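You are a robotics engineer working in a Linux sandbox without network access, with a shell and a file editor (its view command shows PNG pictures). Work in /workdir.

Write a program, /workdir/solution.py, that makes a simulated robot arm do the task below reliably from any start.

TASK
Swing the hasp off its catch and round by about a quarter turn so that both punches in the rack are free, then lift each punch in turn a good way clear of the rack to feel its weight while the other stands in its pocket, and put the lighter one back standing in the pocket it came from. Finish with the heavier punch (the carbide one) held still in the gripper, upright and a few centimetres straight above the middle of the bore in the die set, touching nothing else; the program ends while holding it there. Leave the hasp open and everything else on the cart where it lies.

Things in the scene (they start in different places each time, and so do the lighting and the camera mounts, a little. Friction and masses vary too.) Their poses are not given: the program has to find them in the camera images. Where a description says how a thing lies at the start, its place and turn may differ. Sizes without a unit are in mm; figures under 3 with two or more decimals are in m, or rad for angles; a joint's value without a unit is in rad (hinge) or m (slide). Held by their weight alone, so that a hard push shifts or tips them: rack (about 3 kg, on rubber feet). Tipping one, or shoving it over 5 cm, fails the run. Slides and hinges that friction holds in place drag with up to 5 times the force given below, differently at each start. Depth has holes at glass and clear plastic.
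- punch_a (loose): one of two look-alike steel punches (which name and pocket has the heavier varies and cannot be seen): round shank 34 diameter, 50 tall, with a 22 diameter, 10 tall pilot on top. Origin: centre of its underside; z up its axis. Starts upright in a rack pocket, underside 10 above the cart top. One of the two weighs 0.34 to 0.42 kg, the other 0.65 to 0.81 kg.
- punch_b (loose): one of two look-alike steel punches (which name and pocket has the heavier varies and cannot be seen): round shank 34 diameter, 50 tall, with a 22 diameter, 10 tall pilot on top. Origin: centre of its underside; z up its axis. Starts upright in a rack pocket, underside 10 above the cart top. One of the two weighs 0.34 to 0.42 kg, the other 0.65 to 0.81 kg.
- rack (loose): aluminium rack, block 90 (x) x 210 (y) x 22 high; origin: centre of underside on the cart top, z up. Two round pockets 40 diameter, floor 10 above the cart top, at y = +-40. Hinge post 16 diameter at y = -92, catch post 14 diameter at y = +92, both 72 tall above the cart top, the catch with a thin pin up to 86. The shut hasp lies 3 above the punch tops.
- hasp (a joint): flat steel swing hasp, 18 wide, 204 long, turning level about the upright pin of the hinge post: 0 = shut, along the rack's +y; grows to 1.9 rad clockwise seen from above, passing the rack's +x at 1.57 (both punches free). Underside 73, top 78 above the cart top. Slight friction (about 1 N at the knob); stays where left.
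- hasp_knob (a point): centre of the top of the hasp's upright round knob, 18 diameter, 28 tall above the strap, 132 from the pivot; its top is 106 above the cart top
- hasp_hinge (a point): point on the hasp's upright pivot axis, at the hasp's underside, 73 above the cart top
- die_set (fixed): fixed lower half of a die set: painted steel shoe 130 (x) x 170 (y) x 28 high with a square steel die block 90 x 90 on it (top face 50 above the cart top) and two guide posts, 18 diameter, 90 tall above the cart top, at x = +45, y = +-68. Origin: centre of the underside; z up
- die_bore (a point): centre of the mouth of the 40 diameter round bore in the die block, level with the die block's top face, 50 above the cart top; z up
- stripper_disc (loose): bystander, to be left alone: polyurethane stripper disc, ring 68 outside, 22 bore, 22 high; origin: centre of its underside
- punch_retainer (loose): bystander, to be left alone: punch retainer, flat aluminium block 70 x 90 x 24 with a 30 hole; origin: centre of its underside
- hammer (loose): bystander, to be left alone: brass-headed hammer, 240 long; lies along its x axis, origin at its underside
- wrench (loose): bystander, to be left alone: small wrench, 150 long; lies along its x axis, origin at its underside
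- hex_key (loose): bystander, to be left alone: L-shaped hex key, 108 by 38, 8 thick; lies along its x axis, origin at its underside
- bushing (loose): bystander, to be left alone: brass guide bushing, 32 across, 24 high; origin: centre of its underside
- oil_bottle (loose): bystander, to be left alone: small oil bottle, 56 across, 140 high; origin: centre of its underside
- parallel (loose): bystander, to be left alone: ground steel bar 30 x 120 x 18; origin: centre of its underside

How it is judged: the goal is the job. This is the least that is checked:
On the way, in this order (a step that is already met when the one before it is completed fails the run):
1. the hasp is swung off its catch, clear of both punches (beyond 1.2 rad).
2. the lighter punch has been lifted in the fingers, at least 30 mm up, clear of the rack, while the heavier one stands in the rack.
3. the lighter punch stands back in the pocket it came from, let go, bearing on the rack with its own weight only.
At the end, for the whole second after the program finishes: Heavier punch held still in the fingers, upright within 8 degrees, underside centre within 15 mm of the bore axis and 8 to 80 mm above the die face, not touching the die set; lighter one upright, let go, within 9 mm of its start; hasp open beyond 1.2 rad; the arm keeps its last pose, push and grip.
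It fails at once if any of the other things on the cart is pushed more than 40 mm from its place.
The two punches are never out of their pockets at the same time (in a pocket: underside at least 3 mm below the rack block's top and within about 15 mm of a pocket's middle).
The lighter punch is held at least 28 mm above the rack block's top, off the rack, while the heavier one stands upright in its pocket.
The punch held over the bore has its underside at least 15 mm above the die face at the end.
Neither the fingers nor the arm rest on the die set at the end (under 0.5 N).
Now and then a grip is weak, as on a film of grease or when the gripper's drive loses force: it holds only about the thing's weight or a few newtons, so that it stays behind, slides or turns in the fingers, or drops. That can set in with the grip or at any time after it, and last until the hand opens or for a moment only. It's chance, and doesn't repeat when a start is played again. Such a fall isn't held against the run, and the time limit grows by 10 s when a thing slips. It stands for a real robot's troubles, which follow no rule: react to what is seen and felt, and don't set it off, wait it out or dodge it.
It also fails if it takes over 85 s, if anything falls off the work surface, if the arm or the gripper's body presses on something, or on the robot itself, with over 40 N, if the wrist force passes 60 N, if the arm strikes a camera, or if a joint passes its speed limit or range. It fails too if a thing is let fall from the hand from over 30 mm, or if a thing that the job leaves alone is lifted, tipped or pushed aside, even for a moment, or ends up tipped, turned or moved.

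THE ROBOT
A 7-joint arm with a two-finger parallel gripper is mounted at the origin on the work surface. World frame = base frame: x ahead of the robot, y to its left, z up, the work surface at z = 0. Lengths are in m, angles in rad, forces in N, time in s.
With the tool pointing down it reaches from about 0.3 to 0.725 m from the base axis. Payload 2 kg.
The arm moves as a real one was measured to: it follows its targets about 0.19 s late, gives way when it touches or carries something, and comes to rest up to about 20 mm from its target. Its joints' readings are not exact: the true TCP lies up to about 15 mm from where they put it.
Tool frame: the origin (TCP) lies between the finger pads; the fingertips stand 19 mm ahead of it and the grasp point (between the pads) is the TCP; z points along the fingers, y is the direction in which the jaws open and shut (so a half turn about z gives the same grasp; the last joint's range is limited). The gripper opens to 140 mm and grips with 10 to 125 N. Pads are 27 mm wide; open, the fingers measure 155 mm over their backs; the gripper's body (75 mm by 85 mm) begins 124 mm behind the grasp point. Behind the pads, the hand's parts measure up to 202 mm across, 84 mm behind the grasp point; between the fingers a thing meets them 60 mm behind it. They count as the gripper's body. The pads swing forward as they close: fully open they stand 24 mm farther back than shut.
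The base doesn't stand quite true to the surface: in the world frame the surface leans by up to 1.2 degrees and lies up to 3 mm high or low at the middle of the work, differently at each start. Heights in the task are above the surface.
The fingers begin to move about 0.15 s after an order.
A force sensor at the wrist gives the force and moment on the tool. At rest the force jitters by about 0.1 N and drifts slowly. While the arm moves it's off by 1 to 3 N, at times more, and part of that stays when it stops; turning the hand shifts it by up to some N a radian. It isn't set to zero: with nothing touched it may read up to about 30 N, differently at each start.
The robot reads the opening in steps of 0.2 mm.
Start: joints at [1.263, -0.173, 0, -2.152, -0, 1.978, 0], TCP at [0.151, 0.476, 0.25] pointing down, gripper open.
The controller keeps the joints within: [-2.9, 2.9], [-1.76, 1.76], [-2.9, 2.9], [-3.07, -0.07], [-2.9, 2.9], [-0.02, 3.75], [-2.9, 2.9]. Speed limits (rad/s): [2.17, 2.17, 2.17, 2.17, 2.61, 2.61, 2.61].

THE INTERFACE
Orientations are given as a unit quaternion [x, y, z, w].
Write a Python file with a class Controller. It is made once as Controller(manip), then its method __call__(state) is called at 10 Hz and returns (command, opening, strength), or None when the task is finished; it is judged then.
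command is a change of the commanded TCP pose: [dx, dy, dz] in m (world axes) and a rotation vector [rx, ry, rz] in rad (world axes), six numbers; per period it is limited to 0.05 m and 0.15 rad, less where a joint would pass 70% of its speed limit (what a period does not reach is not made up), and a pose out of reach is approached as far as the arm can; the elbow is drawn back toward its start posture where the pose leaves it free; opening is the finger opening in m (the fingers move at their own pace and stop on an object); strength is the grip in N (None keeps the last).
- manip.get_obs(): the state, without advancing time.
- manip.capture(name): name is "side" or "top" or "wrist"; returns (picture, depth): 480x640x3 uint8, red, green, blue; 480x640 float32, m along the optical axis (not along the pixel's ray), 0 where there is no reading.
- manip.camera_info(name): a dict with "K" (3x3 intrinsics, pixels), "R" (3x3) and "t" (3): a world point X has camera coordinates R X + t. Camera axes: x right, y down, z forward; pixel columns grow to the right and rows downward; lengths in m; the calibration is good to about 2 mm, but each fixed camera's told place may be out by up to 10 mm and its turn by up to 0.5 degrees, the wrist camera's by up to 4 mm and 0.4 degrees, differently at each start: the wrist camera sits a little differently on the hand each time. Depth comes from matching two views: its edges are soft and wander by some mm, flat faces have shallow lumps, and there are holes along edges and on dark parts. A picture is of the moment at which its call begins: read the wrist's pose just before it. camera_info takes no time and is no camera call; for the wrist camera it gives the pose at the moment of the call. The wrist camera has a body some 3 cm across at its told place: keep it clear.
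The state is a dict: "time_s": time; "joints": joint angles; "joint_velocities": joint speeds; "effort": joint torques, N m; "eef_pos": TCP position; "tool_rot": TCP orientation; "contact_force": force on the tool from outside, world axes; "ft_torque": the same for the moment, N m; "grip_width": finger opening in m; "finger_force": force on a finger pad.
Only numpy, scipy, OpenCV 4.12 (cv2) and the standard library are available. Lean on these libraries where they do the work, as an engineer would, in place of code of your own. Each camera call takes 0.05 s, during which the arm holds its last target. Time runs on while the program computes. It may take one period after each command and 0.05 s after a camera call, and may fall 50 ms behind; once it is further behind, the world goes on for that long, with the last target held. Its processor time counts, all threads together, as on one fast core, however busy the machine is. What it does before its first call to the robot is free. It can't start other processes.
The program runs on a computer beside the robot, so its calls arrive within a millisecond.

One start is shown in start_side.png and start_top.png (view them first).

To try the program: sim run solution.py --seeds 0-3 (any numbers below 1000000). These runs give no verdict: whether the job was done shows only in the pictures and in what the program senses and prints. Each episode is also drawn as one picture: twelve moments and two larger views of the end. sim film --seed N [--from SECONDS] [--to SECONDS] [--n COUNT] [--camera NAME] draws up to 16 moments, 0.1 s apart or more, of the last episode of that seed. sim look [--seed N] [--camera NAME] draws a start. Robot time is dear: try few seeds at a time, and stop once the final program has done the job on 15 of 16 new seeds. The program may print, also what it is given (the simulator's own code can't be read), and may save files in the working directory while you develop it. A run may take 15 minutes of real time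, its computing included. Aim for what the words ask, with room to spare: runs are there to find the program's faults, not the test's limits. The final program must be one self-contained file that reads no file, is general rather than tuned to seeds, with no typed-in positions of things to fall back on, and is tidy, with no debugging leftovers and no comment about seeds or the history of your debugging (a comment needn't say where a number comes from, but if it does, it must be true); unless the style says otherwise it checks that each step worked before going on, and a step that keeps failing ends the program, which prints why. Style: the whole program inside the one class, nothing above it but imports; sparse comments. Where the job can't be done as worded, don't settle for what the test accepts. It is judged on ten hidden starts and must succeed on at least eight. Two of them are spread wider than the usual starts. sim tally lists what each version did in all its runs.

View /workdir/start_side.png

View /workdir/start_top.png

```bash
cd /workdir; ls -la; sim --help; sim run --help; sim look --help; sim film --help; nproc; python3 -c "import scipy,cv2,numpy;print(scipy.__version__,numpy.__version__)"; python3 -c "import matplotlib"
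```

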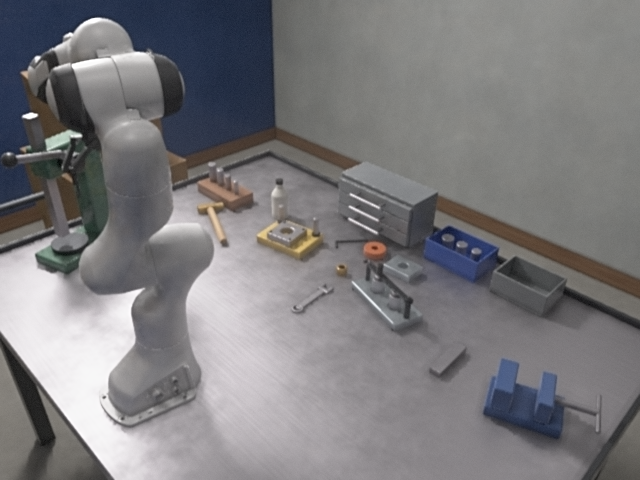

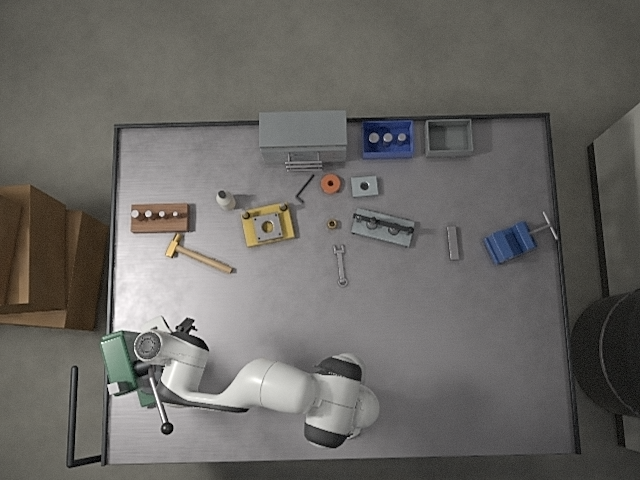

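```text
total 812
drwxr-xr-x  3 agent agent   4096 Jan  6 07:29 .
drwxr-xr-x 23 root  root    4096 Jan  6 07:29 ..
drwxr-xr-x  2 agent agent   4096 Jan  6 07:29 pics
-rw-r--r--  1 agent agent 386223 Jan  1  1970 start_side.png
-rw-r--r--  1 agent agent 428775 Jan  1  1970 start_top.png
usage: sim [-h] {run,look,film,tally} ...

positional arguments:
  {run,look,film,tally}

options:
  -h, --help            show this help message and exit
usage: sim run [-h] [--seeds SEEDS] [--film] program

positional arguments:
  program

options:
  -h, --help     show this help message and exit
  --seeds SEEDS
  --film
usage: sim look [-h] [--seed SEED] [--camera CAMERA]

options:
  -h, --help       show this help message and exit
  --seed SEED
  --camera CAMERA
usage: sim film [-h] [--seed SEED] [--from START] [--to STOP] [--n N]
                [--camera CAMERA]

options:
  -h, --help       show this help message and exit
  --seed SEED
  --from START
  --to STOP
  --n N
  --camera CAMERA
4
1.16.1 2.3.5
Traceback (most recent call last):
  File "<string>", line 1, in <module>
    import matplotlib
ModuleNotFoundError: No module named 'matplotlib'
```

```bash
cd /workdir; for s in 1 2 3 4 5 6; do sim look --seed $s --camera top; done; sim look --seed 1 --camera wrist; ls pics; sim tally
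```

```text
picture: /workdir/pics/look_1.png
picture: /workdir/pics/look_2.png
picture: /workdir/pics/look_3.png
picture: /workdir/pics/look_4.png
picture: /workdir/pics/look_5.png
picture: /workdir/pics/look_6.png
picture: /workdir/pics/look_7.png
look_1.png
look_2.png
look_3.png
look_4.png
look_5.png
look_6.png
look_7.png
no runs yet
```

```bash
cd /workdir; python3 -c "
import cv2,numpy as np
ims=[cv2.imread(f'pics/look_{i}.png') for i in range(1,7)]
print(ims[0].shape)
ims=[cv2.resize(i[90:360,90:590],None,fx=1.5,fy=1.5) for i in ims]
cv2.imwrite('m.png',np.vstack([np.hstack(ims[i:i+2]) for i in (0,2,4)]))"
```

View /workdir/m.png

View /workdir/pics/look_7.png

```text
(480, 640, 3)
```

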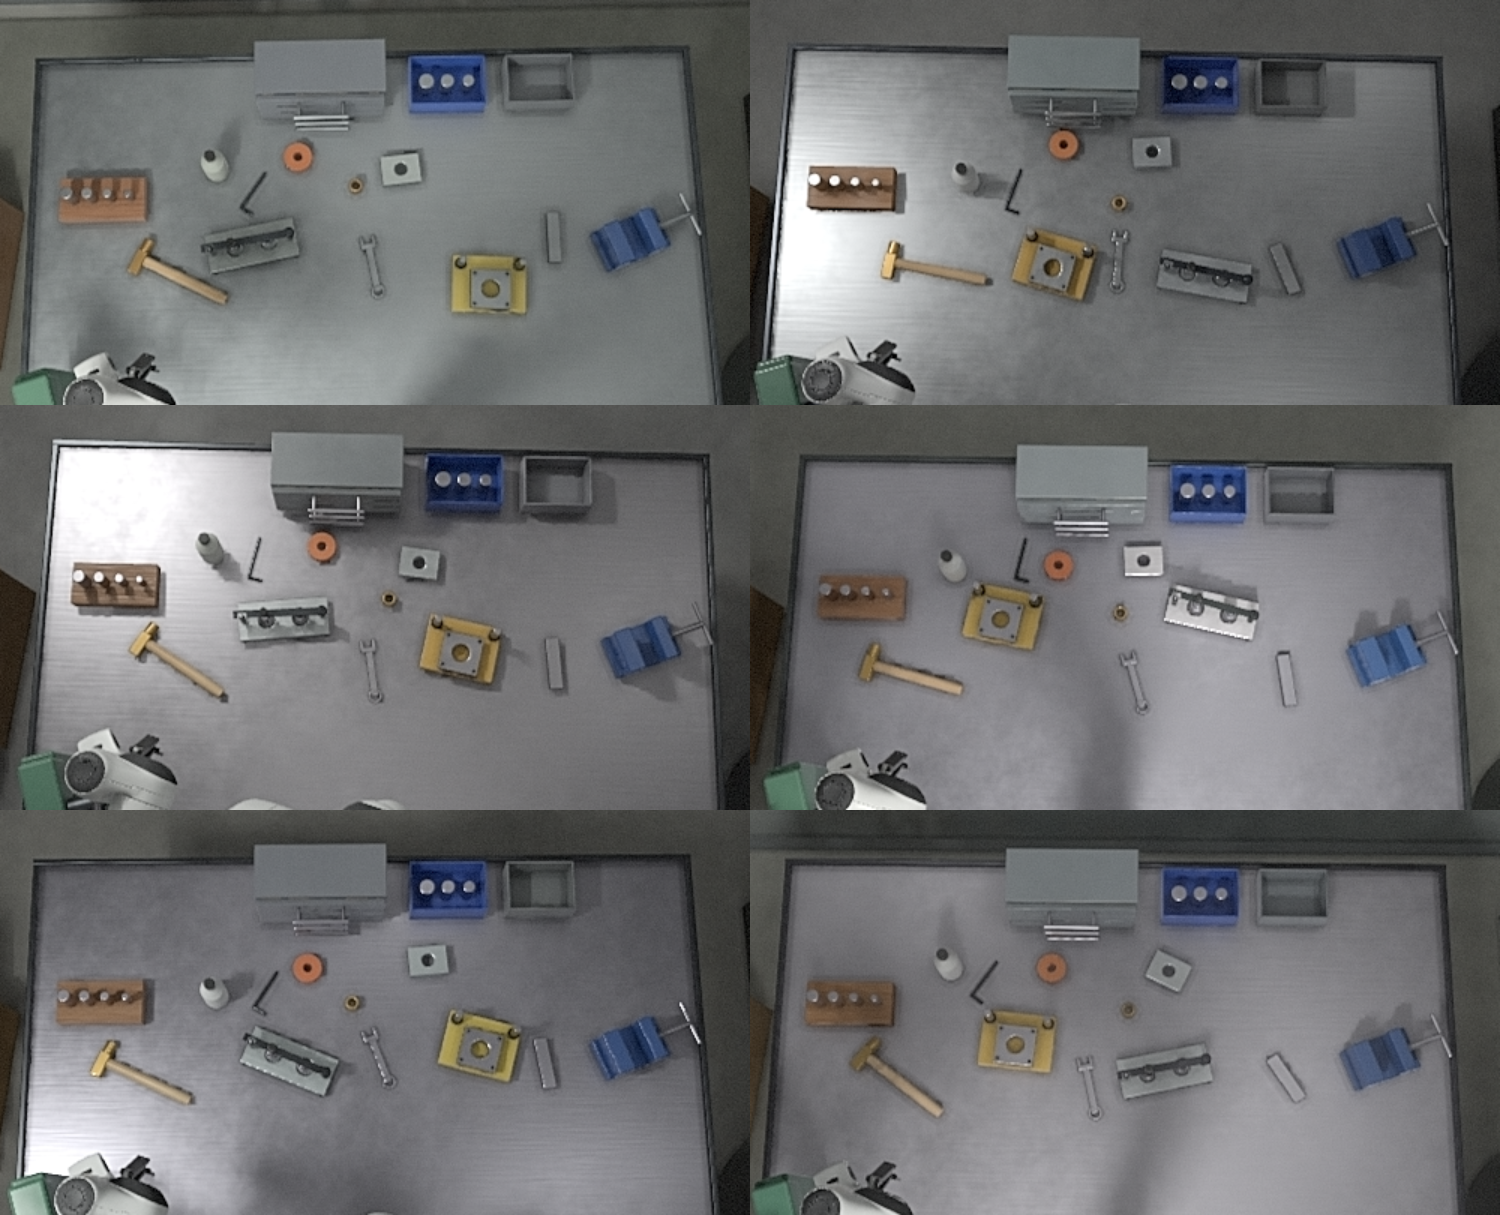

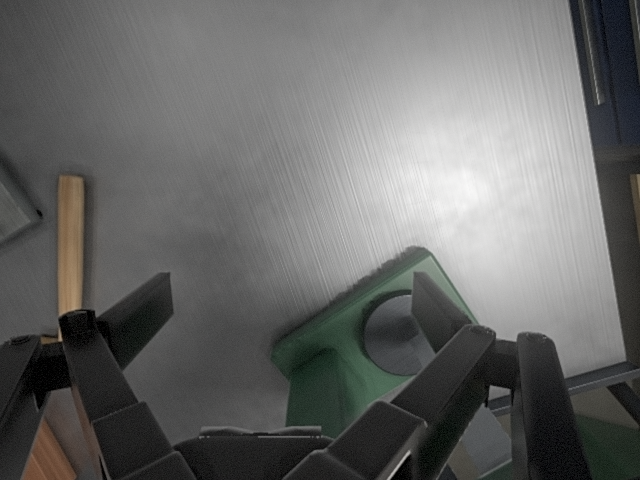

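```bash
cd /workdir; mkdir -p d; cat > probe.py <<'E'
import numpy as np, pickle, time, os
from scipy.spatial.transform import Rotation as Rot
class Controller:
    def __init__(s,m):
        s.m=m; s.g=s.run(); s.log=[]; s.caps=[]; s.op=0.14
    def __call__(s,st):
        s.st=st
        if not s.log:
            s.p=np.array(st['eef_pos']); s.R=Rot.from_quat(st['tool_rot'])
        s.log.append((st,s.p.copy(),s.R.as_quat()))
        try: c=next(s.g)
        except StopIteration:
            pickle.dump((s.log,s.caps),open('d/probe_%d.pkl'%len(os.listdir('d')),'wb')); return None
        s.p=s.p+c[:3]; s.R=Rot.from_rotvec(c[3:])*s.R
        return c,s.op,40
    def cap(s,n):
        o=s.m.get_obs(); i=s.m.camera_info(n); a,b=s.m.capture(n); s.caps.append((n,o,i,a,b))
    def go(s,p,R,T,w=12):
        p0=s.p.copy(); rv=(R*s.R.inv()).as_rotvec(); n=int(T*10); l=0
        for k in range(1,n+1):
            u=k/n; u=u*u*(3-2*u)
            yield np.r_[(np.array(p)-p0)*(u-l),rv*(u-l)]; l=u
        for k in range(w): yield np.zeros(6)
        print(np.round(s.st['time_s'],1),np.round(1e3*(s.st['eef_pos']-s.p),1),np.round(np.degrees((Rot.from_quat(s.st['tool_rot'])*s.R.inv()).as_rotvec()),2),np.round(s.st['contact_force'],2),np.round(s.st['joints'],2))
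    def run(s):
        print(s.st)
        for n in ('top','side','wrist'): s.cap(n); print(s.m.camera_info(n))
        R0=s.R; print(R0.as_matrix())
        R=Rot.from_euler('z',-1.263)*R0
        R=Rot.from_euler('x',np.pi)
        yield from s.go([.45,.18,.25],R,3); s.cap('wrist')
        yield from s.go([.45,-.18,.25],R,2); s.cap('wrist')
        s.op=0.06
        yield from s.go([.48,-.18,.17],R,1); s.cap('wrist')
        s.op=0.0
        yield from s.go([.48,.18,.17],R,2); s.cap('wrist')
        s.op=0.034
        for d in ([.002,0,0],[.002,0,0],[.002,0,0],[-.002,0,0],[-.002,0,0],[-.002,0,0],[0,.005,0],[0,-.005,0],[0,0,.05],[0,0,-.05]):
            yield from s.go(s.p+d,R,.5,8)
        s.cap('wrist');s.cap('top')
E
sim run probe.py --seeds 1-2
```

```text
seed 1: ran (27.55 s)
  peaks (forces smoothed over 0.04 s; joint_speed as a share of its limit): {'wrist_N': 1.09, 'joint_speed': 0.2}
  printed:
    {'time_s': 0.0, 'joints': array([ 1.26300521e+00, -1.70420593e-01,  5.82388828e-06, -2.15827026e+00,
            8.56091642e-06,  1.97803959e+00, -1.29202073e-05]), 'joint_velocities': array([-2.14732188e-03, -7.73257902e-05,  2.27621245e-03,  1.46145340e-03,
            1.18039158e-03,  2.06606471e-03,  1.14865421e-03]), 'effort': array([-4.20633368e-01, -2.65059985e+01, -6.62329446e-01,  2.50859123e+01,
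            6.47897180e-01,  2.88809347e+00, -5.77620010e-03]), 'eef_pos': array([0.1505503 , 0.47360368, 0.24558319]), 'tool_rot': array([ 0.80712714,  0.59035728, -0.00396108,  0.00289294]), 'contact_force': array([  2.83410093, -17.61409993,  -8.04864105]), 'ft_torque': array([-0.2059759 ,  0.05483973, -0.20228699]), 'finger_force': 0.0, 'grip_width': 0.14001}
    {'K': array([[637.16749551,   0.        , 325.76239757],
           [  0.        , 637.16749551, 238.97783011],
           [  0.        ,   0.        ,   1.        ]]), 'R': array([[-0.01981634, -0.99977207, -0.00794447],
           [-0.98368702,  0.02091727, -0.17866814],
           [ 0.1787936 ,  0.00427432, -0.98387732]]), 't': array([0.06183624, 0.53381838, 2.16986339])}
    {'K': array([[561.5466832 ,   0.        , 327.49211715],
           [  0.        , 561.5466832 , 242.79689232],
           [  0.        ,   0.        ,   1.        ]]), 'R': array([[ 0.69295088, -0.72020589, -0.03350448],
           [-0.43432903, -0.37989807, -0.81672257],
           [ 0.57548012,  0.58050059, -0.57605702]]), 't': array([-0.34505428,  0.31127958,  1.30782622])}
    {'K': array([[360.83694304,   0.        , 316.75520855],
           [  0.        , 360.83694304, 239.87048321],
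           [  0.        ,   0.        ,   1.        ]]), 'R': array([[-9.52848755e-01,  3.03445631e-01,  2.32566284e-06],
           [ 2.95951687e-01,  9.29315348e-01,  2.20874585e-01],
           [ 6.70212666e-02,  2.10460762e-01, -9.75302219e-01]]), 't': array([-0.01212991, -0.51038017,  0.34735892])}
    [[ 3.02925184e-01  9.53009686e-01 -2.97845582e-03]
     [ 9.52963850e-01 -3.02939826e-01 -9.34684442e-03]
     [-9.80992616e-03 -6.96616344e-06 -9.99951881e-01]]
    4.4 [-6.7 -4.2 -2.6] [-0.97  0.06  0.72] [  2.1  -17.01  -8.12] [ 0.57 -0.24 -0.17 -2.22 -0.06  1.98  0.42]
    7.6 [-8.6  4.2 -2.7] [-0.44  0.52 -0.45] [  2.42 -17.32  -7.94] [-0.06 -0.25 -0.29 -2.23 -0.09  1.98 -0.3 ]
    9.8 [-6.7  2.6 -1. ] [-0.49  1.08 -0.44] [  2.16 -17.42  -7.77] [-0.21 -0.07 -0.14 -2.25 -0.03  2.16 -0.32]
    13.1 [-8.  -1.6 -1.5] [-0.16  0.33  0.69] [  2.29 -17.48  -7.75] [ 0.18 -0.08  0.18 -2.26  0.02  2.18  0.34]
    14.4 [-8.6 -0.3 -1.6] [0.15 0.42 0.61] [  2.09 -17.28  -8.12] [ 0.24 -0.07  0.12 -2.26  0.02  2.18  0.34]
    15.8 [-8.7  0.5 -1.6] [0.33 0.45 0.55] [  2.12 -17.48  -8.24] [ 0.28 -0.07  0.08 -2.25  0.02  2.18  0.34]
    17.0 [-8.8  1.1 -1.7] [0.45 0.46 0.5 ] [  2.06 -17.63  -7.9 ] [ 0.3  -0.06  0.05 -2.25  0.02  2.18  0.34]
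    18.4 [-7.   1.8 -1.7] [0.49 0.47 0.53] [  2.23 -17.49  -7.97] [ 0.32 -0.06  0.04 -2.25  0.02  2.18  0.34]
    19.6 [-5.3  2.5 -1.7] [0.49 0.47 0.53] [  2.38 -17.74  -8.03] [ 0.33 -0.06  0.03 -2.25  0.02  2.18  0.34]
    21.0 [-3.5  3.2 -1.7] [0.49 0.47 0.53] [  2.26 -17.95  -8.11] [ 0.34 -0.06  0.02 -2.25  0.02  2.18  0.34]
    22.2 [-5.2  2.5 -1.6] [0.48 0.47 0.53] [  2.47 -17.51  -7.92] [ 0.35 -0.06  0.02 -2.25  0.02  2.18  0.35]
    23.6 [-3.6  3.4 -1.7] [0.42 0.45 0.15] [  2.57 -17.2   -7.66] [ 0.35 -0.06  0.02 -2.25  0.01  2.18  0.35]
    24.8 [-0.5  4.7 -4.2] [ 0.65 -0.2   0.21] [  2.57 -17.45  -8.07] [ 0.35 -0.11  0.02 -2.18  0.01  2.07  0.35]
    26.2 [-5.6  2.3 -2.1] [0.15 1.12 0.14] [  2.62 -17.32  -8.08] [ 0.35 -0.06  0.02 -2.24  0.01  2.16  0.35]
seed 2: ran (27.55 s)
  peaks (forces smoothed over 0.04 s; joint_speed as a share of its limit): {'wrist_N': 1.13, 'joint_speed': 0.2}
  printed:
    {'time_s': 0.0, 'joints': array([ 1.26304712e+00, -1.70500149e-01,  2.57412456e-05, -2.15829651e+00,
           -2.51752094e-05,  1.97805089e+00,  7.70298723e-06]), 'joint_velocities': array([ 0.00157941,  0.000978  ,  0.00149769, -0.00152183,  0.00111798,
           -0.00033162,  0.00025689]), 'effort': array([-2.00309657e-02, -2.70896615e+01, -2.09580452e-01,  2.49658873e+01,
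            6.53610778e-01,  2.83646983e+00, -1.35579774e-02]), 'eef_pos': array([0.15053007, 0.47360999, 0.24561136]), 'tool_rot': array([ 0.80711121,  0.59037933, -0.00392476,  0.00288787]), 'contact_force': array([ -0.71475031,  -6.83706325, -26.75916837]), 'ft_torque': array([ 0.21619429,  0.37762781, -0.10303649]), 'finger_force': 0.0, 'grip_width': 0.14001}
    {'K': array([[637.16749551,   0.        , 325.76239757],
           [  0.        , 637.16749551, 238.97783011],
           [  0.        ,   0.        ,   1.        ]]), 'R': array([[ 0.01371003, -0.99990522,  0.00125816],
           [-0.97974245, -0.01368496, -0.19979354],
           [ 0.19979183,  0.0015065 , -0.97983721]]), 't': array([0.01869643, 0.55258558, 2.16516644])}
    {'K': array([[561.5466832 ,   0.        , 327.49211715],
           [  0.        , 561.5466832 , 242.79689232],
           [  0.        ,   0.        ,   1.        ]]), 'R': array([[ 0.69658771, -0.71746868,  0.0020622 ],
           [-0.39932338, -0.39008635, -0.82968276],
           [ 0.59607583,  0.57712333, -0.55823138]]), 't': array([-0.36707142,  0.30755876,  1.30741589])}
    {'K': array([[360.83694304,   0.        , 316.75520855],
           [  0.        , 360.83694304, 239.87048321],
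           [  0.        ,   0.        ,   1.        ]]), 'R': array([[-9.52848759e-01,  3.03445617e-01,  2.26090637e-06],
           [ 2.95950813e-01,  9.29312700e-01,  2.20886898e-01],
           [ 6.70250599e-02,  2.10472476e-01, -9.75299430e-01]]), 't': array([-0.01212661, -0.51036481,  0.34736832])}
    [[ 3.02873677e-01  9.53026220e-01 -2.92556804e-03]
     [ 9.52980884e-01 -3.02887805e-01 -9.29585912e-03]
     [-9.74531637e-03  2.74606185e-05 -9.99952513e-01]]
    4.4 [-6.6 -4.2 -2.6] [-0.96  0.06  0.72] [ -0.71  -7.11 -26.44] [ 0.57 -0.24 -0.17 -2.22 -0.06  1.98  0.42]
    7.6 [-8.6  4.2 -2.7] [-0.43  0.52 -0.46] [ -1.02  -6.85 -26.6 ] [-0.06 -0.25 -0.29 -2.23 -0.09  1.98 -0.3 ]
    9.8 [-6.7  2.6 -1. ] [-0.48  1.08 -0.44] [ -0.79  -7.17 -26.62] [-0.21 -0.07 -0.14 -2.25 -0.03  2.16 -0.32]
    13.1 [-8.  -1.6 -1.5] [-0.16  0.33  0.69] [ -0.76  -7.17 -26.7 ] [ 0.18 -0.08  0.18 -2.26  0.02  2.18  0.34]
    14.4 [-8.6 -0.3 -1.6] [0.14 0.42 0.61] [ -0.6   -7.06 -26.91] [ 0.24 -0.07  0.12 -2.26  0.02  2.18  0.34]
    15.8 [-8.7  0.5 -1.7] [0.33 0.46 0.55] [ -1.07  -6.82 -26.66] [ 0.28 -0.07  0.08 -2.25  0.02  2.18  0.34]
    17.0 [-8.7  1.1 -1.7] [0.45 0.46 0.5 ] [ -0.84  -7.06 -26.78] [ 0.3  -0.06  0.05 -2.25  0.02  2.18  0.34]
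    18.4 [-7.   1.8 -1.7] [0.49 0.48 0.52] [ -0.69  -7.12 -26.9 ] [ 0.32 -0.06  0.04 -2.25  0.02  2.18  0.34]
    19.6 [-5.3  2.5 -1.7] [0.49 0.47 0.52] [ -0.78  -6.9  -26.9 ] [ 0.33 -0.06  0.03 -2.25  0.02  2.18  0.34]
    21.0 [-3.5  3.2 -1.6] [0.49 0.47 0.52] [ -0.86  -7.02 -26.98] [ 0.34 -0.06  0.02 -2.25  0.02  2.18  0.34]
    22.2 [-5.2  2.5 -1.7] [0.48 0.48 0.52] [ -0.73  -7.22 -26.69] [ 0.35 -0.06  0.02 -2.25  0.02  2.18  0.35]
    23.6 [-3.6  3.4 -1.6] [0.43 0.45 0.14] [ -0.94  -7.07 -26.58] [ 0.35 -0.06  0.02 -2.25  0.01  2.18  0.35]
    24.8 [-0.4  4.7 -4.2] [ 0.65 -0.19  0.21] [ -0.93  -7.31 -26.71] [ 0.35 -0.11  0.02 -2.18  0.01  2.07  0.35]
    26.2 [-5.6  2.2 -2.2] [0.15 1.13 0.14] [ -0.74  -7.16 -26.74] [ 0.35 -0.06  0.02 -2.24  0.01  2.16  0.35]
seed 1 drawn, picture: /workdir/pics/film_2_1.png
seed 2 drawn, picture: /workdir/pics/film_2_2.png
2 run
```

```bash
cd /workdir; cat > v.py <<'E'
import pickle,numpy as np,cv2,sys
from scipy.spatial.transform import Rotation as Rot
np.set_printoptions(precision=4,suppress=True)
def cloud(i,d):
    v,u=np.mgrid[:480,:640]; K=i['K']
    P=np.dstack([(u-K[0,2])/K[0,0]*d,(v-K[1,2])/K[1,1]*d,d])
    return (P-i['t'])@i['R']
def hv(i,d,hi=.12):
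    z=cloud(i,d)[...,2]; c=cv2.applyColorMap(np.clip((z+.01)/hi*255,0,255).astype('u1'),cv2.COLORMAP_TURBO); c[d==0]=0; return c
if __name__=='__main__':
  log,caps=pickle.load(open('d/probe_0.pkl','rb'))
  rows=[]
  for n,o,i,a,d in caps:
    if n=='wrist':
        R=Rot.from_quat(o['tool_rot']).as_matrix(); print(R.T@(-i['R'].T@i['t']-o['eef_pos']),(i['R']@R).ravel(),o['grip_width'])
    rows.append(np.hstack([a[...,::-1],hv(i,d)]))
  cv2.imwrite('m.png',np.vstack([rows[k] for k in (0,3,4)]))
  cv2.imwrite('m2.png',np.vstack([rows[k] for k in (5,6,7)]))
E
python3 v.py
```

View /workdir/m.png

View /workdir/m2.png

```text
[-0.0779 -0.0119 -0.2051] [ 0.0005 -1.      0.      0.9731  0.0005 -0.2303  0.2303  0.0001  0.9731] 0.14001
[-0.0779 -0.0119 -0.2052] [ 0.0005 -1.     -0.      0.9731  0.0005 -0.2305  0.2305  0.0001  0.9731] 0.14001
[-0.0779 -0.0119 -0.2052] [ 0.0005 -1.     -0.      0.9731  0.0005 -0.2305  0.2305  0.0001  0.9731] 0.14001
[-0.0779 -0.0119 -0.2051] [ 0.0005 -1.     -0.      0.9731  0.0005 -0.2304  0.2304  0.0001  0.9731] 0.06006
[-0.0779 -0.0119 -0.2051] [ 0.0005 -1.      0.      0.9731  0.0005 -0.2304  0.2304  0.0001  0.9731] 0.0
[-0.0779 -0.0119 -0.2052] [ 0.0005 -1.      0.      0.9731  0.0005 -0.2304  0.2304  0.0002  0.9731] 0.03393
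```

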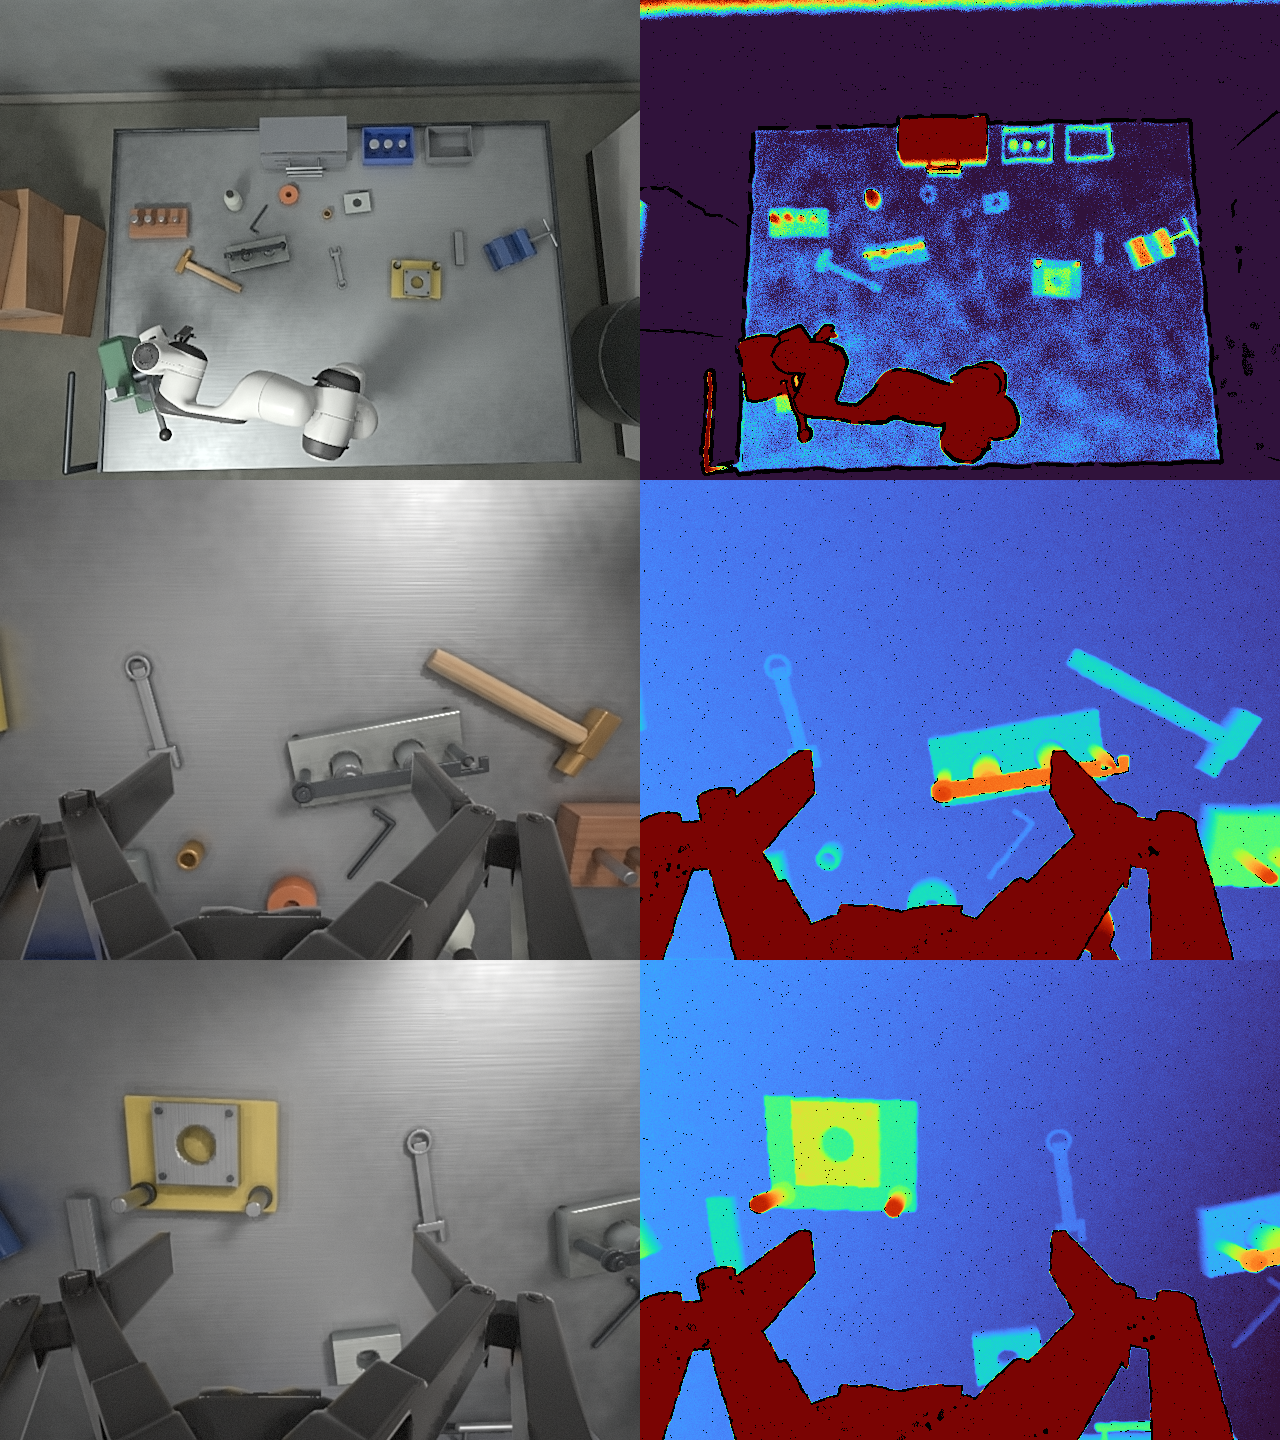

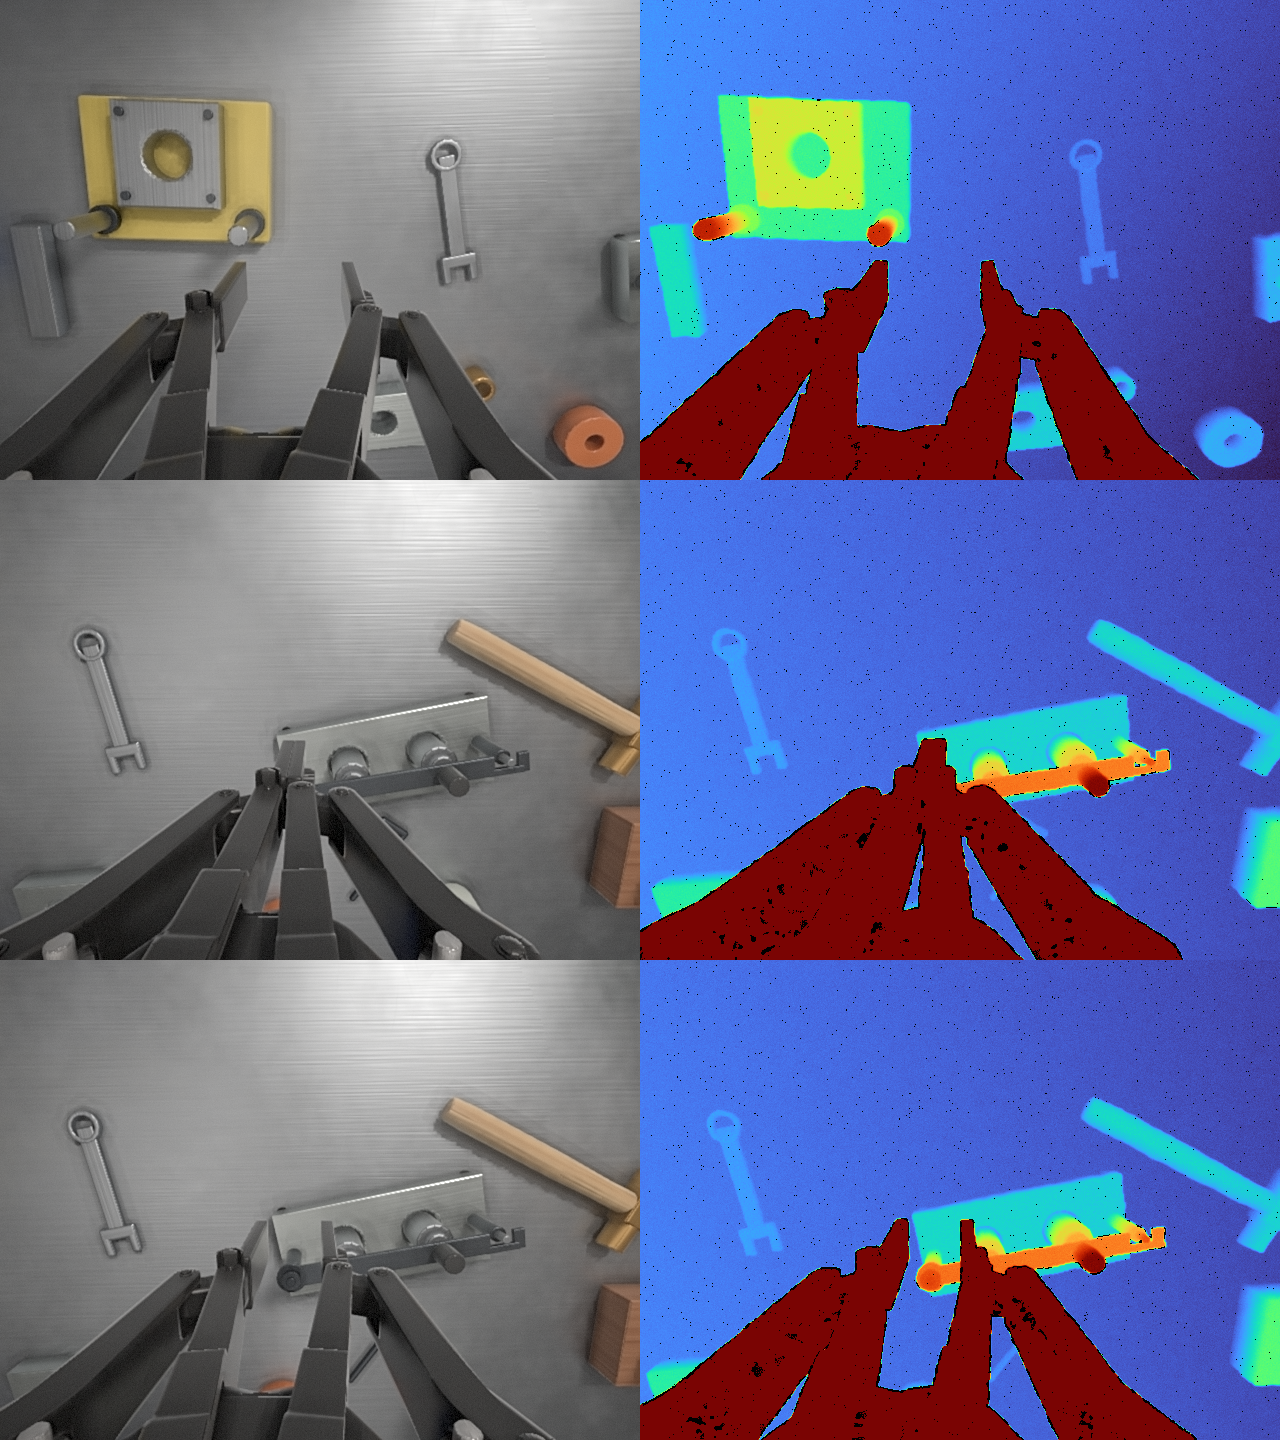

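```bash
cd /workdir; cat > a.py <<'E'
from v import *
np.set_printoptions(linewidth=220,precision=1)
ims=[]
for f in (0,1):
  log,caps=pickle.load(open(f'd/probe_{f}.pkl','rb'))
  for k in (3,5,7,6):
    n,o,i,a,d=caps[k]
    R=Rot.from_quat(o['tool_rot']).as_matrix()
    P=(cloud(i,d)-o['eef_pos'])@R
    m=(d>0)&(P[...,2]>-.06)&(P[...,2]<.035)
    Q=P[m]*1e3
    im=np.zeros((400,400,3),'u1')
    for q in Q:
        cv2.circle(im,(int(200+q[1]*2.2),int(150+q[2]*2.2)),0,(255,255,255))
        cv2.circle(im,(int(200+q[1]*2.2),int(330+q[0]*2.2)),0,(0,255,255)) if q[2]>-20 else 0
    cv2.line(im,(200,0),(200,400),(0,0,255));cv2.line(im,(0,int(150+19*2.2)),(400,int(150+19*2.2)),(0,0,255));cv2.line(im,(0,330),(400,330),(0,0,255))
    ims.append(im)
cv2.imwrite('m.png',np.vstack([np.hstack(ims[:4]),np.hstack(ims[4:])]))
log,caps=pickle.load(open(f'd/probe_0.pkl','rb'))
n,o,i,a,d=caps[6]; P=cloud(i,d)
print(P[215:335:2,430,2]*1e3); print(P[255,385:500:2,2]*1e3);print(P[305,430:480,2]*1e3)
cv2.imwrite('m2.png',cv2.resize(np.vstack([a[190:350,260:560,::-1],hv(i,d)[190:350,260:560]]),None,fx=4,fy=4,interpolation=cv2.INTER_NEAREST))
for st,p,q in log[42:78]+log[-28:]:
    print(round(st['time_s'],2),p*1e3,(st['eef_pos']-p)*1e3,st['contact_force'],st['effort'])
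E
python3 a.py
```

View /workdir/m.png

View /workdir/m2.png

```text
[  2.5   3.    2.5   4.5  11.9  21.5  25.2  24.7  24.8  24.5  23.1  23.8  23.7  24.4  25.   25.3  24.9  24.4  21.   14.9  23.3  34.7  40.2  48.   52.5  57.4  61.1  62.9  63.   62.7  63.5  64.5  67.2  68.   70.4 374.1
  79.8  81.4  81.9  81.2  80.6  81.7  82.   81.2  82.2  52.   25.9  23.8  13.3   3.    1.7   2.8   2.8   2.2   2.7   2.3   1.9   3.2   3.8   2.4]
[ 24.9  24.5  24.7  24.6  24.4  25.4  24.5  26.   24.8  24.5 374.1  25.1  24.7  24.4  23.5  21.2  21.2  19.7  23.   24.8  25.9  25.4  25.2  23.2  19.3  16.6  14.9  20.1  24.4  25.2  25.6  25.   22.8  24.   25.   26.1
  24.3  24.1  25.2  24.4  25.1  24.   23.6  25.1  24.3  25.7  27.2  27.6  24.7  22.9  23.2  23.1   5.6   1.4   0.8  -0.5   2.2   0.9]
[ 52.   50.6  52.6  54.8  53.5  45.2  40.9 374.1  49.6  56.3  60.9  64.8 374.1  91.   99.4 102.4 104.9 105.  107.9 108.5 108.6 109.6 108.1 108.7 109.3 108.4 108.3 109.5 109.4 109.6 109.2 108.1 109.6 108.2 109.2 109.2
 108.9 108.1  99.8 374.1 374.1   8.    6.1   5.2   6.3   4.6   1.7   2.3   2.3   1.9]
4.35 [450. 180. 250.] [-6.7 -4.2 -2.6] [  2.1 -17.   -8.1] [ -0.9 -23.6   1.7  26.6   1.5   3.4   0.2]
4.5 [450.  177.4 250. ] [-6.6 -1.6 -2.6] [  2.2 -16.9  -8.1] [ -1.  -23.7   1.5  26.5   1.5   3.4   0.1]
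4.6 [450.  169.9 250. ] [-6.3  5.2 -2.6] [  2.4 -17.   -8. ] [ -1.5 -23.9   1.   26.3   1.5   3.3  -0. ]
4.7 [450.  158.1 250. ] [-5.3 14.3 -2.6] [  2.4 -17.4  -8.6] [ -1.9 -24.4   0.5  25.8   1.2   3.2  -0.4]
4.8 [450.  142.6 250. ] [-3.2 24.2 -2.6] [  2.2 -16.6  -7.6] [ -2.1 -25.1  -0.4  25.2   1.    3.   -0.4]
4.9 [450.  123.7 250. ] [ 0.1 33.3 -2.7] [  2.2 -16.4  -7.9] [ -2.1 -25.9  -1.2  24.7   0.7   2.8  -0.4]
5.0 [450.  102.2 250. ] [ 3.  40.9 -3.4] [  1.7 -17.2  -7.3] [ -2.1 -26.2  -1.1  24.8   0.3   2.8  -0.4]
5.1 [450.   78.6 250. ] [ 4.9 46.5 -3.9] [  2.7 -16.2  -8.2] [ -1.9 -25.8  -0.6  24.9  -0.1   2.7  -0.4]
5.2 [450.   53.3 250. ] [ 6.  50.3 -4. ] [  2.1 -16.8  -7.9] [ -1.6 -24.9  -0.1  24.9  -0.2   2.6  -0.4]
5.3 [450.   26.9 250. ] [ 6.7 52.  -3.6] [  2.  -18.   -7.5] [ -1.3 -23.9   0.4  24.9  -0.1   2.6  -0.4]
5.4 [450.  -0. 250.] [ 6.8 52.7 -3.1] [  1.9 -18.1  -9.1] [ -1.2 -22.9   0.8  24.9  -0.1   2.6  -0.4]
5.5 [450.  -26.9 250. ] [ 6.4 52.6 -2.7] [  2.2 -18.2  -7.8] [ -1.1 -22.2   1.2  24.9  -0.1   2.6  -0.4]
5.6 [450.  -53.3 250. ] [ 5.8 51.8 -2.5] [  2.4 -16.4  -8.8] [ -0.9 -21.6   1.7  24.9  -0.1   2.6  -0.4]
5.7 [450.  -78.6 250. ] [ 4.8 50.2 -2.5] [  1.8 -18.   -8.8] [ -0.8 -21.3   2.   25.1  -0.1   2.7  -0.4]
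5.8 [ 450.  -102.2  250. ] [ 2.4 48.2 -3.3] [  2.8 -17.6  -8.7] [ -0.6 -21.    2.4  26.   -0.    3.   -0.4]
5.9 [ 450.  -123.8  250. ] [-1.1 45.9 -4.4] [  1.5 -17.1  -8.6] [ -0.5 -20.3   2.8  26.7  -0.    3.2  -0.4]
6.0 [ 450.  -142.6  250. ] [-4.6 43.2 -4.4] [  1.1 -19.1  -7.6] [ -0.3 -19.2   3.1  26.7   0.    3.3  -0.4]
6.1 [ 450.  -158.1  250. ] [-6.8 39.2 -3.2] [  1.9 -17.4  -8. ] [ -0.1 -18.7   3.4  26.4   0.2   3.3  -0.3]
6.2 [ 450.  -169.9  250. ] [-8.1 33.3 -2.1] [  1.5 -17.   -7.5] [  0.  -18.8   3.6  26.2   0.4   3.3  -0.3]
6.3 [ 450.  -177.4  250. ] [-8.8 25.8 -1.7] [  2.5 -18.1  -8.6] [  0.1 -19.4   3.7  26.2   0.8   3.3  -0.3]
6.4 [ 450. -180.  250.] [-9.  16.9 -1.7] [  2.3 -17.   -7.4] [  0.2 -20.1   4.   26.2   1.    3.3  -0.3]
6.5 [ 450. -180.  250.] [-9.1  9.  -2.3] [  2.8 -18.6  -8.5] [  0.1 -20.7   4.9  26.3   1.3   3.3  -0.3]
6.6 [ 450. -180.  250.] [-9.   4.9 -2.9] [  2.5 -17.7  -8.5] [ -0.1 -21.1   4.7  26.4   1.5   3.3  -0.4]
6.7 [ 450. -180.  250.] [-8.7  3.6 -3.1] [  2.1 -18.   -7.8] [ -0.5 -21.3   4.   26.5   1.6   3.3  -0.4]
6.8 [ 450. -180.  250.] [-8.3  3.9 -3.1] [  2.4 -17.1  -8.4] [ -0.9 -21.5   3.5  26.5   1.6   3.3  -0.4]
6.9 [ 450. -180.  250.] [-8.1  4.4 -2.9] [  2.5 -17.2  -8.1] [ -0.9 -21.6   3.3  26.5   1.6   3.3  -0.4]
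7.0 [ 450. -180.  250.] [-8.1  4.6 -2.8] [  2.5 -17.2  -8. ] [ -0.8 -21.7   3.3  26.5   1.6   3.3  -0.4]
7.1 [ 450. -180.  250.] [-8.2  4.4 -2.7] [  2.5 -17.3  -8. ] [ -0.8 -21.8   3.3  26.5   1.6   3.3  -0.4]
7.2 [ 450. -180.  250.] [-8.4  4.3 -2.7] [  2.4 -17.4  -8. ] [ -0.7 -21.9   3.2  26.5   1.6   3.3  -0.4]
7.3 [ 450. -180.  250.] [-8.5  4.2 -2.6] [  2.4 -17.5  -8.2] [ -0.7 -22.1   3.1  26.5   1.6   3.3  -0.4]
7.4 [ 450. -180.  250.] [-8.5  4.2 -2.6] [  2.5 -17.5  -8. ] [ -0.7 -22.2   3.   26.5   1.6   3.3  -0.4]
7.5 [ 450. -180.  250.] [-8.6  4.2 -2.7] [  2.4 -17.3  -7.8] [ -0.7 -22.3   2.9  26.5   1.6   3.3  -0.4]
7.6 [ 450. -180.  250.] [-8.6  4.2 -2.7] [  2.4 -17.3  -7.9] [ -0.7 -22.4   2.8  26.5   1.6   3.3  -0.4]
7.75 [ 450.8 -180.   247.8] [-9.6  4.2 -0.5] [  2.4 -17.6  -7.7] [ -0.7 -22.4   2.7  26.4   1.6   3.4  -0.4]
7.85 [ 453.1 -180.   241.7] [-11.9   4.3   5.2] [  2.1 -17.2  -8. ] [ -0.7 -22.    2.7  26.    1.6   3.6  -0.4]
7.95 [ 456.5 -180.   232.7] [-14.4   4.4  12.6] [  2.6 -17.4  -7.4] [ -0.6 -21.6   2.7  25.1   1.6   3.6  -0.4]
23.45 [480. 180. 170.] [-3.7  3.5 -1.7] [  2.5 -17.1  -7.7] [  0.6 -29.5  -0.8  24.5  -0.2   3.1   0.2]
23.55 [480. 180. 170.] [-3.6  3.4 -1.7] [  2.6 -17.2  -7.7] [  0.6 -29.5  -0.8  24.5  -0.2   3.1   0.2]
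23.65 [480.  180.  175.2] [-3.7  3.4 -6.9] [  2.3 -17.3  -7.8] [  0.6 -29.9  -0.8  24.9  -0.2   3.    0.2]
23.75 [480.  180.  187.6] [ -3.6   3.5 -19.2] [  2.3 -17.4  -8.2] [  0.7 -31.6  -0.8  26.4  -0.2   2.8   0.2]
23.85 [480.  180.  202.4] [ -2.3   3.9 -31.3] [  2.5 -17.8  -9. ] [  0.7 -33.1  -0.8  27.3  -0.1   2.5   0.2]
23.95 [480.  180.  214.8] [ -1.3   4.3 -35.3] [  2.5 -16.5  -9. ] [  0.7 -32.8  -0.8  27.   -0.1   2.5   0.2]
24.05 [480. 180. 220.] [ -0.3   4.8 -27.3] [  2.5 -16.8  -8.1] [  0.7 -30.9  -0.8  25.9  -0.1   2.4   0.2]
24.15 [480. 180. 220.] [  0.5   5.2 -14.3] [  2.  -17.1  -6.4] [  0.6 -28.7  -0.9  24.9  -0.1   2.3   0.2]
24.25 [480. 180. 220.] [ 0.7  5.2 -6.3] [  2.7 -17.7  -6.2] [  0.6 -28.   -0.9  24.9  -0.1   2.3   0.2]
24.35 [480. 180. 220.] [ 0.2  5.1 -4. ] [  2.2 -17.9  -7.3] [  0.6 -28.7  -0.9  25.6  -0.1   2.4   0.2]
24.45 [480. 180. 220.] [-0.2  4.9 -4.1] [  2.3 -17.4  -7.9] [  0.6 -28.8  -0.9  25.7  -0.1   2.4   0.2]
24.55 [480. 180. 220.] [-0.4  4.8 -4.2] [  2.4 -17.4  -8.4] [  0.6 -28.8  -0.9  25.7  -0.1   2.5   0.2]
24.65 [480. 180. 220.] [-0.5  4.8 -4.2] [  2.4 -17.2  -8.2] [  0.7 -28.8  -0.9  25.7  -0.1   2.5   0.2]
24.75 [480. 180. 220.] [-0.5  4.7 -4.2] [  2.5 -17.2  -8.3] [  0.6 -28.8  -0.9  25.7  -0.1   2.5   0.2]
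24.85 [480. 180. 220.] [-0.5  4.7 -4.2] [  2.6 -17.4  -8.1] [  0.7 -28.8  -0.9  25.7  -0.1   2.5   0.2]
24.95 [480.  180.  214.8] [-0.5  4.7  1. ] [  2.4 -17.3  -8.1] [  0.6 -28.4  -0.9  25.3  -0.1   2.5   0.2]
25.05 [480.  180.  202.4] [-0.5  4.7 13.3] [  2.4 -17.3  -7.5] [  0.6 -26.9  -0.9  23.8  -0.1   2.8   0.2]
25.15 [480.  180.  187.6] [-2.5  3.8 24.8] [  3.  -17.   -6.8] [  0.6 -25.9  -0.9  23.1  -0.1   3.6   0.2]
25.25 [480.  180.  175.2] [-4.3  3.  28.3] [  2.2 -17.5  -6.9] [  0.6 -26.3  -0.9  23.4  -0.1   3.6   0.2]
25.35 [480. 180. 170.] [-5.1  2.6 20.3] [  2.2 -17.3  -8.3] [  0.7 -28.3  -0.9  24.4  -0.1   3.6   0.2]
25.45 [480. 180. 170.] [-6.   2.2  7.6] [  2.2 -18.   -9.1] [  0.7 -30.4  -0.8  25.4  -0.1   3.7   0.2]
25.55 [480. 180. 170.] [-6.5  1.9 -0.2] [  2.7 -18.   -9.8] [  0.7 -31.   -0.8  25.3  -0.1   3.7   0.2]
25.65 [480. 180. 170.] [-6.3  2.  -2.3] [  2.6 -17.4  -8.6] [  0.7 -30.3  -0.8  24.6  -0.1   3.6   0.2]
25.75 [480. 180. 170.] [-5.9  2.1 -2.2] [  2.6 -17.4  -8. ] [  0.7 -30.1  -0.8  24.5  -0.1   3.6   0.2]
25.85 [480. 180. 170.] [-5.7  2.2 -2.2] [  2.9 -17.2  -8. ] [  0.7 -30.1  -0.8  24.5  -0.1   3.6   0.2]
25.95 [480. 180. 170.] [-5.7  2.3 -2.1] [  2.6 -17.2  -7.8] [  0.7 -30.1  -0.8  24.5  -0.1   3.6   0.2]
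26.05 [480. 180. 170.] [-5.6  2.3 -2.1] [  2.8 -17.4  -7.9] [  0.7 -30.1  -0.8  24.5  -0.1   3.6   0.2]
26.15 [480. 180. 170.] [-5.6  2.3 -2.1] [  2.6 -17.3  -8.1] [  0.7 -30.1  -0.8  24.5  -0.1   3.6   0.2]
```

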